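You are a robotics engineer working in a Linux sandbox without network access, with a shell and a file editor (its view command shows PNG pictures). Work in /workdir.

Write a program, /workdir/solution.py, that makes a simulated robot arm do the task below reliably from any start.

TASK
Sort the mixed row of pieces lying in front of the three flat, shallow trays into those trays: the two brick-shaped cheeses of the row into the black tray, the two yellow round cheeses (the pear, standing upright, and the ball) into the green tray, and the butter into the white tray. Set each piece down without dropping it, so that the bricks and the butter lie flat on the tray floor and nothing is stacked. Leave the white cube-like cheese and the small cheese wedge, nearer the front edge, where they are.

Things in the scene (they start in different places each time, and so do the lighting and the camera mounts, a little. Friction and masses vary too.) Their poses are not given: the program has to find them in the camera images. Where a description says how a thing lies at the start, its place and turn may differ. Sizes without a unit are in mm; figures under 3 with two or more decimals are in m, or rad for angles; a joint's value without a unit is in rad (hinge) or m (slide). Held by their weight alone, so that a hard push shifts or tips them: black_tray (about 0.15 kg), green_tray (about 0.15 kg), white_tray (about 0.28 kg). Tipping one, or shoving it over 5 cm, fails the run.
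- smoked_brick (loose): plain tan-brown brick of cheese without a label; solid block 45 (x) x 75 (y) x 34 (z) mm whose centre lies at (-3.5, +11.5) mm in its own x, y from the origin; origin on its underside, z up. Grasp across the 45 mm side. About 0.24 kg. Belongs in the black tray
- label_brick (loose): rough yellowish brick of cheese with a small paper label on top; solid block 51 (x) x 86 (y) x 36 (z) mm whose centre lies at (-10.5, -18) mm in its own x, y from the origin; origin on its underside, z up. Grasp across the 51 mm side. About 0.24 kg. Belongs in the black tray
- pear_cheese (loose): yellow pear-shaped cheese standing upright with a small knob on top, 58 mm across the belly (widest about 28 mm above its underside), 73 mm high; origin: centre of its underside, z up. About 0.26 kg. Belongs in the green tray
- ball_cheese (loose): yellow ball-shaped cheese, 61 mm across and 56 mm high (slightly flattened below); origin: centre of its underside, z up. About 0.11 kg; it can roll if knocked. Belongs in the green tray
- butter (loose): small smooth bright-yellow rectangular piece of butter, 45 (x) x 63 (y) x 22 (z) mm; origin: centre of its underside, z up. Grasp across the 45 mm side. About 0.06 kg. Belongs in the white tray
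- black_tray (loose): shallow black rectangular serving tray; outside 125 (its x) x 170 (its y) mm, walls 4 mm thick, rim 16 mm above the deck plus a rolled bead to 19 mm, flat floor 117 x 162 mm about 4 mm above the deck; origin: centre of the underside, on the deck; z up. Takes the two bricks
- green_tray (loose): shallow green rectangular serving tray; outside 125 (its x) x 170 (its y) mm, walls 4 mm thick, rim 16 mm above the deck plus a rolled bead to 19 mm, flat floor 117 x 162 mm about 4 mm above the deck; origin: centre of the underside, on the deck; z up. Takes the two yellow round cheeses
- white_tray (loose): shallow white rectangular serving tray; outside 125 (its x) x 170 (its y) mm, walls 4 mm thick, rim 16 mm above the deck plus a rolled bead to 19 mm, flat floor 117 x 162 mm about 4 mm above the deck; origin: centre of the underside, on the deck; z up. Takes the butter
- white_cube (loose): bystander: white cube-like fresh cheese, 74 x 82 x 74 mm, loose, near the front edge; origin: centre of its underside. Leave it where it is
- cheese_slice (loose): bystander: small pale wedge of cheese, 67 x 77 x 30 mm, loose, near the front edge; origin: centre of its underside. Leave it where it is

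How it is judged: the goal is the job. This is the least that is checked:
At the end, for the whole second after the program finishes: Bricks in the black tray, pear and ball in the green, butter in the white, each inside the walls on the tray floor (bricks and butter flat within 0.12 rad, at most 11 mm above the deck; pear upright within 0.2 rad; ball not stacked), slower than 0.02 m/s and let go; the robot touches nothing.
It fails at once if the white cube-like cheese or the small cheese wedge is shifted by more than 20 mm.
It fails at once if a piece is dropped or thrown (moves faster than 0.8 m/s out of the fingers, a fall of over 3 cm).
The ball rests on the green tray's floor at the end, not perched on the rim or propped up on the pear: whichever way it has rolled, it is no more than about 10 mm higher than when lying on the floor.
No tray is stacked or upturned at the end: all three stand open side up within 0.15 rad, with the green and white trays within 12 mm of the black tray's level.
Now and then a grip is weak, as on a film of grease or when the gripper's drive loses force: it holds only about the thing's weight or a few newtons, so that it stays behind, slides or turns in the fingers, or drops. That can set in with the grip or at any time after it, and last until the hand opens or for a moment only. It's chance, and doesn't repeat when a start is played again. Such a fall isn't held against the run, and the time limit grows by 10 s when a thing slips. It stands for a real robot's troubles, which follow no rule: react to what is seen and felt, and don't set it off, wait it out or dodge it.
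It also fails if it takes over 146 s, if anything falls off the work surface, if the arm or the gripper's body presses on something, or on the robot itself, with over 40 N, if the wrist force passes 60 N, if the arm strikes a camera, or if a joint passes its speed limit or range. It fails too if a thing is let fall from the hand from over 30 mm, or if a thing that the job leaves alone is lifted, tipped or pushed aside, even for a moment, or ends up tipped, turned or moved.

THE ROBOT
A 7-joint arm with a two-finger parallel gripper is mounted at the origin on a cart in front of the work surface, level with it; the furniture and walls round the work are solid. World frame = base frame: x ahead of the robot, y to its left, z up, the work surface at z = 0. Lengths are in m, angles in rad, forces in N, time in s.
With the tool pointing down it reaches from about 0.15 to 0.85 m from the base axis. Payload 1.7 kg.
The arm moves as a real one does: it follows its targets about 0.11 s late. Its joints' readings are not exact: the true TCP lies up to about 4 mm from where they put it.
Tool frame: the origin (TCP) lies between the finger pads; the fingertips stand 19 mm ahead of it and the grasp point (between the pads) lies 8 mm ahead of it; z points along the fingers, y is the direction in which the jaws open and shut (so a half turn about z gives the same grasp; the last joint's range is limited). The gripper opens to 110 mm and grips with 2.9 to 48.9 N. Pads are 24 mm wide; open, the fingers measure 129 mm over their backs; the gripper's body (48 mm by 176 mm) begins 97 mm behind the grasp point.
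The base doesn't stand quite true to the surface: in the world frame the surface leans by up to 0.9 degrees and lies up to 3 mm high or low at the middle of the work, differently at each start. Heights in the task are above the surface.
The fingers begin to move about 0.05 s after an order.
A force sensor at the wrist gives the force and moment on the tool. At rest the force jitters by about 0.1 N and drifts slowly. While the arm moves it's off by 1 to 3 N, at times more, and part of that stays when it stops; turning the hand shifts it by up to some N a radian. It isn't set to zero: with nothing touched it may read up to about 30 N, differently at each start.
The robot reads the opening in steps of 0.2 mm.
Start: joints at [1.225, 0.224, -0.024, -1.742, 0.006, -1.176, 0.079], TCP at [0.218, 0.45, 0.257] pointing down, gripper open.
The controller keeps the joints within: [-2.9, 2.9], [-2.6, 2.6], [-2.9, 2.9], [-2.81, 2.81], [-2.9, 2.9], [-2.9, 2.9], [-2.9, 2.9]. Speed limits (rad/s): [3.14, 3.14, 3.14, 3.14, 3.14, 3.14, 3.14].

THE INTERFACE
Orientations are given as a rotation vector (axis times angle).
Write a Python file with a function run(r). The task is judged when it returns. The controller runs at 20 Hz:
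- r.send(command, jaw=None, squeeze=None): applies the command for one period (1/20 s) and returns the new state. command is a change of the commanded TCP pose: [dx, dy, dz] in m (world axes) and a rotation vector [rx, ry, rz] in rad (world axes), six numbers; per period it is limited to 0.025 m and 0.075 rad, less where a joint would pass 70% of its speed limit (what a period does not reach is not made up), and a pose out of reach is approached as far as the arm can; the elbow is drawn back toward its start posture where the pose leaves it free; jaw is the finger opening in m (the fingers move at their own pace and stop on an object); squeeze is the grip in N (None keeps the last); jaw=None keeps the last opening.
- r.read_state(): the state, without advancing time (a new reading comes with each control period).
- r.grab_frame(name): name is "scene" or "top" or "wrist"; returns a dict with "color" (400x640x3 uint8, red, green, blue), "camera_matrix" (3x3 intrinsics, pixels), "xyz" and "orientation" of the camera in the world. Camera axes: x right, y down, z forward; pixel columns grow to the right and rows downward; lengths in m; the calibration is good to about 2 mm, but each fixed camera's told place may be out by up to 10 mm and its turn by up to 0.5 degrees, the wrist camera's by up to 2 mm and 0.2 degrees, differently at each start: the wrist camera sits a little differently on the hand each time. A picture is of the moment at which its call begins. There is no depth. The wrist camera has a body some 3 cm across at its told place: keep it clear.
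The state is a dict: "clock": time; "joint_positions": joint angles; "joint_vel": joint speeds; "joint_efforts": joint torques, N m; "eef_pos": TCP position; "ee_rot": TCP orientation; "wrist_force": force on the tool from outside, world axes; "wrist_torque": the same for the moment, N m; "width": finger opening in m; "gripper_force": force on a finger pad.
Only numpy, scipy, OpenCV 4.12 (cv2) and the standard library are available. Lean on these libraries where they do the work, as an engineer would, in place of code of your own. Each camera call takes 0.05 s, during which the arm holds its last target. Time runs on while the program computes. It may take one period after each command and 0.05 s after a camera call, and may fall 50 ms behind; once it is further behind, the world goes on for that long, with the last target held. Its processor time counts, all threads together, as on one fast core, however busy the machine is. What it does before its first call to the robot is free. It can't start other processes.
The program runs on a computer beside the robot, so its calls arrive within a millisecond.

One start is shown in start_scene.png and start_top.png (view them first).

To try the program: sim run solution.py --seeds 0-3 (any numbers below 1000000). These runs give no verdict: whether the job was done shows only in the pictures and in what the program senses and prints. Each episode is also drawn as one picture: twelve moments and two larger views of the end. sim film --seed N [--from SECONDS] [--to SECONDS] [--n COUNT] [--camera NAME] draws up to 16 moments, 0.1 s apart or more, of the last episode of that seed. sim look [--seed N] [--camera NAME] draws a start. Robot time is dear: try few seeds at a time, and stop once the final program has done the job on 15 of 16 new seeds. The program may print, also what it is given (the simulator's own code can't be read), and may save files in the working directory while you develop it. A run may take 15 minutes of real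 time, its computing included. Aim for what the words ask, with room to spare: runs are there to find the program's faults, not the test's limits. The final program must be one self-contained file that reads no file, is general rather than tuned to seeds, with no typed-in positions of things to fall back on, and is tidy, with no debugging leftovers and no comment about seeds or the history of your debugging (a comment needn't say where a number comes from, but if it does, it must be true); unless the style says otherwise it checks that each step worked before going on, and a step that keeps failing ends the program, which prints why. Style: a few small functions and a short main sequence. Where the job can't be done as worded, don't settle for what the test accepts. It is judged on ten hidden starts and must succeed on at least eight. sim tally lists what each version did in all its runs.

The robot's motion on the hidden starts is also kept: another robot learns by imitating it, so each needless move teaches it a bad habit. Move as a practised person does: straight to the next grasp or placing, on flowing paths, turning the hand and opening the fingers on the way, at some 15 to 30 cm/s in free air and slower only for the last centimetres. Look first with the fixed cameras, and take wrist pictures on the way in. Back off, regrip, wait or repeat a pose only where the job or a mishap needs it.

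View /workdir/start_scene.png

View /workdir/start_top.png

```bash
cd /workdir; ls -la; sim --help; sim run --help; sim look --help; sim film --help; nproc; python3 -V
```

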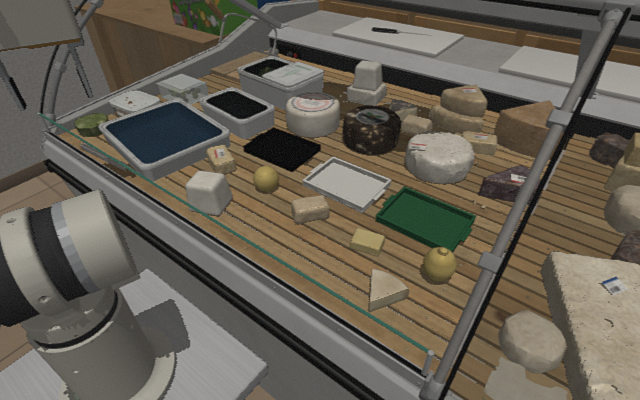

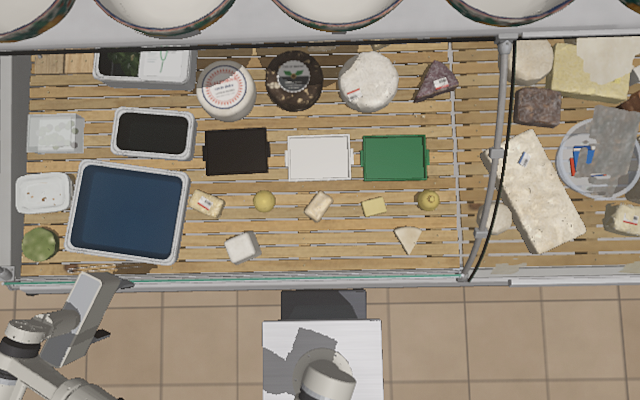

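```text
total 800
drwxr-xr-x  3 agent agent   4096 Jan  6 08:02 .
drwxr-xr-x 23 root  root    4096 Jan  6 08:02 ..
drwxr-xr-x  2 agent agent   4096 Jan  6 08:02 pics
-rw-r--r--  1 agent agent 450393 Jan  1  1970 start_scene.png
-rw-r--r--  1 agent agent 355380 Jan  1  1970 start_top.png
usage: sim [-h] {run,look,film,tally} ...

positional arguments:
  {run,look,film,tally}

options:
  -h, --help            show this help message and exit
usage: sim run [-h] [--seeds SEEDS] [--film] program

positional arguments:
  program

options:
  -h, --help     show this help message and exit
  --seeds SEEDS
  --film
usage: sim look [-h] [--seed SEED] [--camera CAMERA]

options:
  -h, --help       show this help message and exit
  --seed SEED
  --camera CAMERA
usage: sim film [-h] [--seed SEED] [--from START] [--to STOP] [--n N]
                [--camera CAMERA]

options:
  -h, --help       show this help message and exit
  --seed SEED
  --from START
  --to STOP
  --n N
  --camera CAMERA
4
Python 3.13.15
```

```bash
cd /workdir; mkdir -p d; cat > cap.py <<'E'
import numpy as np, cv2, pickle, time, os
def run(r):
    s=r.read_state()
    d={n:r.grab_frame(n) for n in ("scene","top","wrist")}
    d['s']=s
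    i=len([f for f in os.listdir('/workdir/d') if f.startswith('cap')])
    pickle.dump(d,open(f'/workdir/d/cap{i}.pkl','wb'))
    if i==0:
        print(s)
    for n in ("scene","top","wrist"):
        print(i,n,np.round(d[n]['camera_matrix'],1).tolist(),d[n]['xyz'],d[n]['orientation'])
E
time sim run cap.py --seeds 0-7; ls d pics
```

```text
seed 0: ran (1.45 s)
  peaks (forces smoothed over 0.04 s; joint_speed as a share of its limit): {'wrist_N': 0.02, 'joint_speed': 0.0}
  printed:
    2 scene [[389.3, 0.0, 318.8], [0.0, 389.3, 198.5], [0.0, 0.0, 1.0]] [-0.03769205 -0.42137569  0.56073478] [-2.03805893  1.03887396 -0.45195014]
    2 top [[491.6, 0.0, 313.2], [0.0, 491.6, 194.9], [0.0, 0.0, 1.0]] [0.34904815 0.00795903 1.34690311] [-2.15913943  2.16037772 -0.11548817]
    2 wrist [[305.6, 0.0, 319.5], [0.0, 305.6, 196.5], [0.0, 0.0, 1.0]] [0.24099066 0.51856794 0.41701637] [ 2.83604368 -0.64925993 -0.07925576]
seed 1: ran (1.45 s)
  peaks (forces smoothed over 0.04 s; joint_speed as a share of its limit): {'wrist_N': 0.02, 'joint_speed': 0.0}
  printed:
    1 scene [[389.3, 0.0, 318.8], [0.0, 389.3, 198.5], [0.0, 0.0, 1.0]] [-0.01293833 -0.39666458  0.56670017] [-2.05747181  1.01932379 -0.47117464]
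    1 top [[491.6, 0.0, 313.2], [0.0, 491.6, 194.9], [0.0, 0.0, 1.0]] [0.36013459 0.01112134 1.33795785] [-2.16321135  2.20456498 -0.08878662]
    1 wrist [[305.6, 0.0, 319.5], [0.0, 305.6, 196.5], [0.0, 0.0, 1.0]] [0.24098412 0.51857025 0.41701551] [ 2.83604065 -0.64924253 -0.07926017]
seed 2: ran (1.45 s)
  peaks (forces smoothed over 0.04 s; joint_speed as a share of its limit): {'wrist_N': 0.02, 'joint_speed': 0.0}
  printed:
    3 scene [[389.3, 0.0, 318.8], [0.0, 389.3, 198.5], [0.0, 0.0, 1.0]] [-0.04527229 -0.41961358  0.55970906] [-2.05565294  1.01228298 -0.47665418]
    3 top [[491.6, 0.0, 313.2], [0.0, 491.6, 194.9], [0.0, 0.0, 1.0]] [ 0.32969276 -0.01366433  1.36868599] [-2.12121525  2.18781486 -0.10670497]
    3 wrist [[305.6, 0.0, 319.5], [0.0, 305.6, 196.5], [0.0, 0.0, 1.0]] [0.24092772 0.51840999 0.4167588 ] [ 2.83551048 -0.64915456 -0.07935723]
seed 3: ran (1.45 s)
  peaks (forces smoothed over 0.04 s; joint_speed as a share of its limit): {'wrist_N': 0.02, 'joint_speed': 0.0}
  printed:
    {'clock': 0.0, 'joint_positions': array([ 1.22469151,  0.2242864 , -0.02386212, -1.74245183,  0.00580917,
           -1.17575653,  0.07920273]), 'joint_vel': array([ 1.85630965e-04,  1.43391476e-03, -5.86888095e-04, -1.18991550e-03,
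            1.10051483e-04, -1.94867791e-03, -4.51230028e-05]), 'joint_efforts': array([ 2.59296345e-01, -1.88562729e+01, -6.26171890e-01,  1.16994608e+01,
           -4.49592453e-01, -5.79331993e-03,  4.87019551e-03]), 'eef_pos': array([0.21780094, 0.45001349, 0.25710192]), 'ee_rot': array([ 2.66135799e+00,  1.66850752e+00, -1.10169312e-03]), 'wrist_force': array([ 8.72893787, -0.20420167,  0.48487594]), 'wrist_torque': array([-0.0024174 , -0.1186069 , -0.06308158]), 'gripper_force': 0.0, 'width': 0.110352}
    0 scene [[389.3, 0.0, 318.8], [0.0, 389.3, 198.5], [0.0, 0.0, 1.0]] [-0.04132817 -0.40361364  0.55870486] [-2.07522347  0.94472386 -0.49926323]
    0 top [[491.6, 0.0, 313.2], [0.0, 491.6, 194.9], [0.0, 0.0, 1.0]] [ 0.32781691 -0.00547136  1.35925619] [-2.14764118  2.17485915 -0.11524897]
    0 wrist [[305.6, 0.0, 319.5], [0.0, 305.6, 196.5], [0.0, 0.0, 1.0]] [0.24103881 0.51866718 0.41662935] [ 2.83537231 -0.64915231 -0.07935372]
seed 4: ran (1.45 s)
  peaks (forces smoothed over 0.04 s; joint_speed as a share of its limit): {'wrist_N': 0.02, 'joint_speed': 0.0}
  printed:
    6 scene [[389.3, 0.0, 318.8], [0.0, 389.3, 198.5], [0.0, 0.0, 1.0]] [-0.02165777 -0.39001725  0.59401052] [-2.09340496  1.04033403 -0.47001134]
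    6 top [[491.6, 0.0, 313.2], [0.0, 491.6, 194.9], [0.0, 0.0, 1.0]] [0.35828208 0.01117652 1.33541779] [-2.13236065  2.20827088 -0.12660857]
    6 wrist [[305.6, 0.0, 319.5], [0.0, 305.6, 196.5], [0.0, 0.0, 1.0]] [0.24096425 0.51850761 0.41637984] [ 2.83485045 -0.64900421 -0.07946464]
seed 5: ran (1.5 s, 0.05 s of it while the program computed)
  peaks (forces smoothed over 0.04 s; joint_speed as a share of its limit): {'wrist_N': 0.01, 'joint_speed': 0.0}
  printed:
    4 scene [[389.3, 0.0, 318.8], [0.0, 389.3, 198.5], [0.0, 0.0, 1.0]] [-0.02887415 -0.39368266  0.5552581 ] [-2.00953792  1.02945862 -0.48926888]
    4 top [[491.6, 0.0, 313.2], [0.0, 491.6, 194.9], [0.0, 0.0, 1.0]] [ 0.32259391 -0.01044689  1.36160961] [-2.12866064  2.17856526 -0.12114989]
    4 wrist [[305.6, 0.0, 319.5], [0.0, 305.6, 196.5], [0.0, 0.0, 1.0]] [0.24102378 0.5186789  0.41662754] [ 2.83538508 -0.64911773 -0.07935911]
seed 6: ran (1.45 s)
  peaks (forces smoothed over 0.04 s; joint_speed as a share of its limit): {'wrist_N': 0.01, 'joint_speed': 0.0}
  printed:
    5 scene [[389.3, 0.0, 318.8], [0.0, 389.3, 198.5], [0.0, 0.0, 1.0]] [-0.01285359 -0.38697835  0.59296425] [-2.05647369  1.04243611 -0.45971091]
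    5 top [[491.6, 0.0, 313.2], [0.0, 491.6, 194.9], [0.0, 0.0, 1.0]] [ 0.34285541 -0.01418608  1.37020845] [-2.19615318  2.1414819  -0.1022978 ]
    5 wrist [[305.6, 0.0, 319.5], [0.0, 305.6, 196.5], [0.0, 0.0, 1.0]] [0.24102131 0.51867332 0.41663429] [ 2.8353886  -0.64910679 -0.07936233]
seed 7: ran (1.45 s)
  peaks (forces smoothed over 0.04 s; joint_speed as a share of its limit): {'wrist_N': 0.01, 'joint_speed': 0.0}
  printed:
    7 scene [[389.3, 0.0, 318.8], [0.0, 389.3, 198.5], [0.0, 0.0, 1.0]] [-0.05672442 -0.41344022  0.54847137] [-1.98941039  1.04325024 -0.50537273]
    7 top [[491.6, 0.0, 313.2], [0.0, 491.6, 194.9], [0.0, 0.0, 1.0]] [3.34460821e-01 5.79542981e-04 1.33465073e+00] [-2.15847732  2.18758901 -0.13204467]
    7 wrist [[305.6, 0.0, 319.5], [0.0, 305.6, 196.5], [0.0, 0.0, 1.0]] [0.24097385 0.51850857 0.41637232] [ 2.83483894 -0.64902065 -0.07945961]
8 run
d:
cap0.pkl
cap1.pkl
cap2.pkl
cap3.pkl
cap4.pkl
cap5.pkl
cap6.pkl
cap7.pkl

pics:

real	0m39.797s
user	0m0.036s
sys	0m0.016s
```

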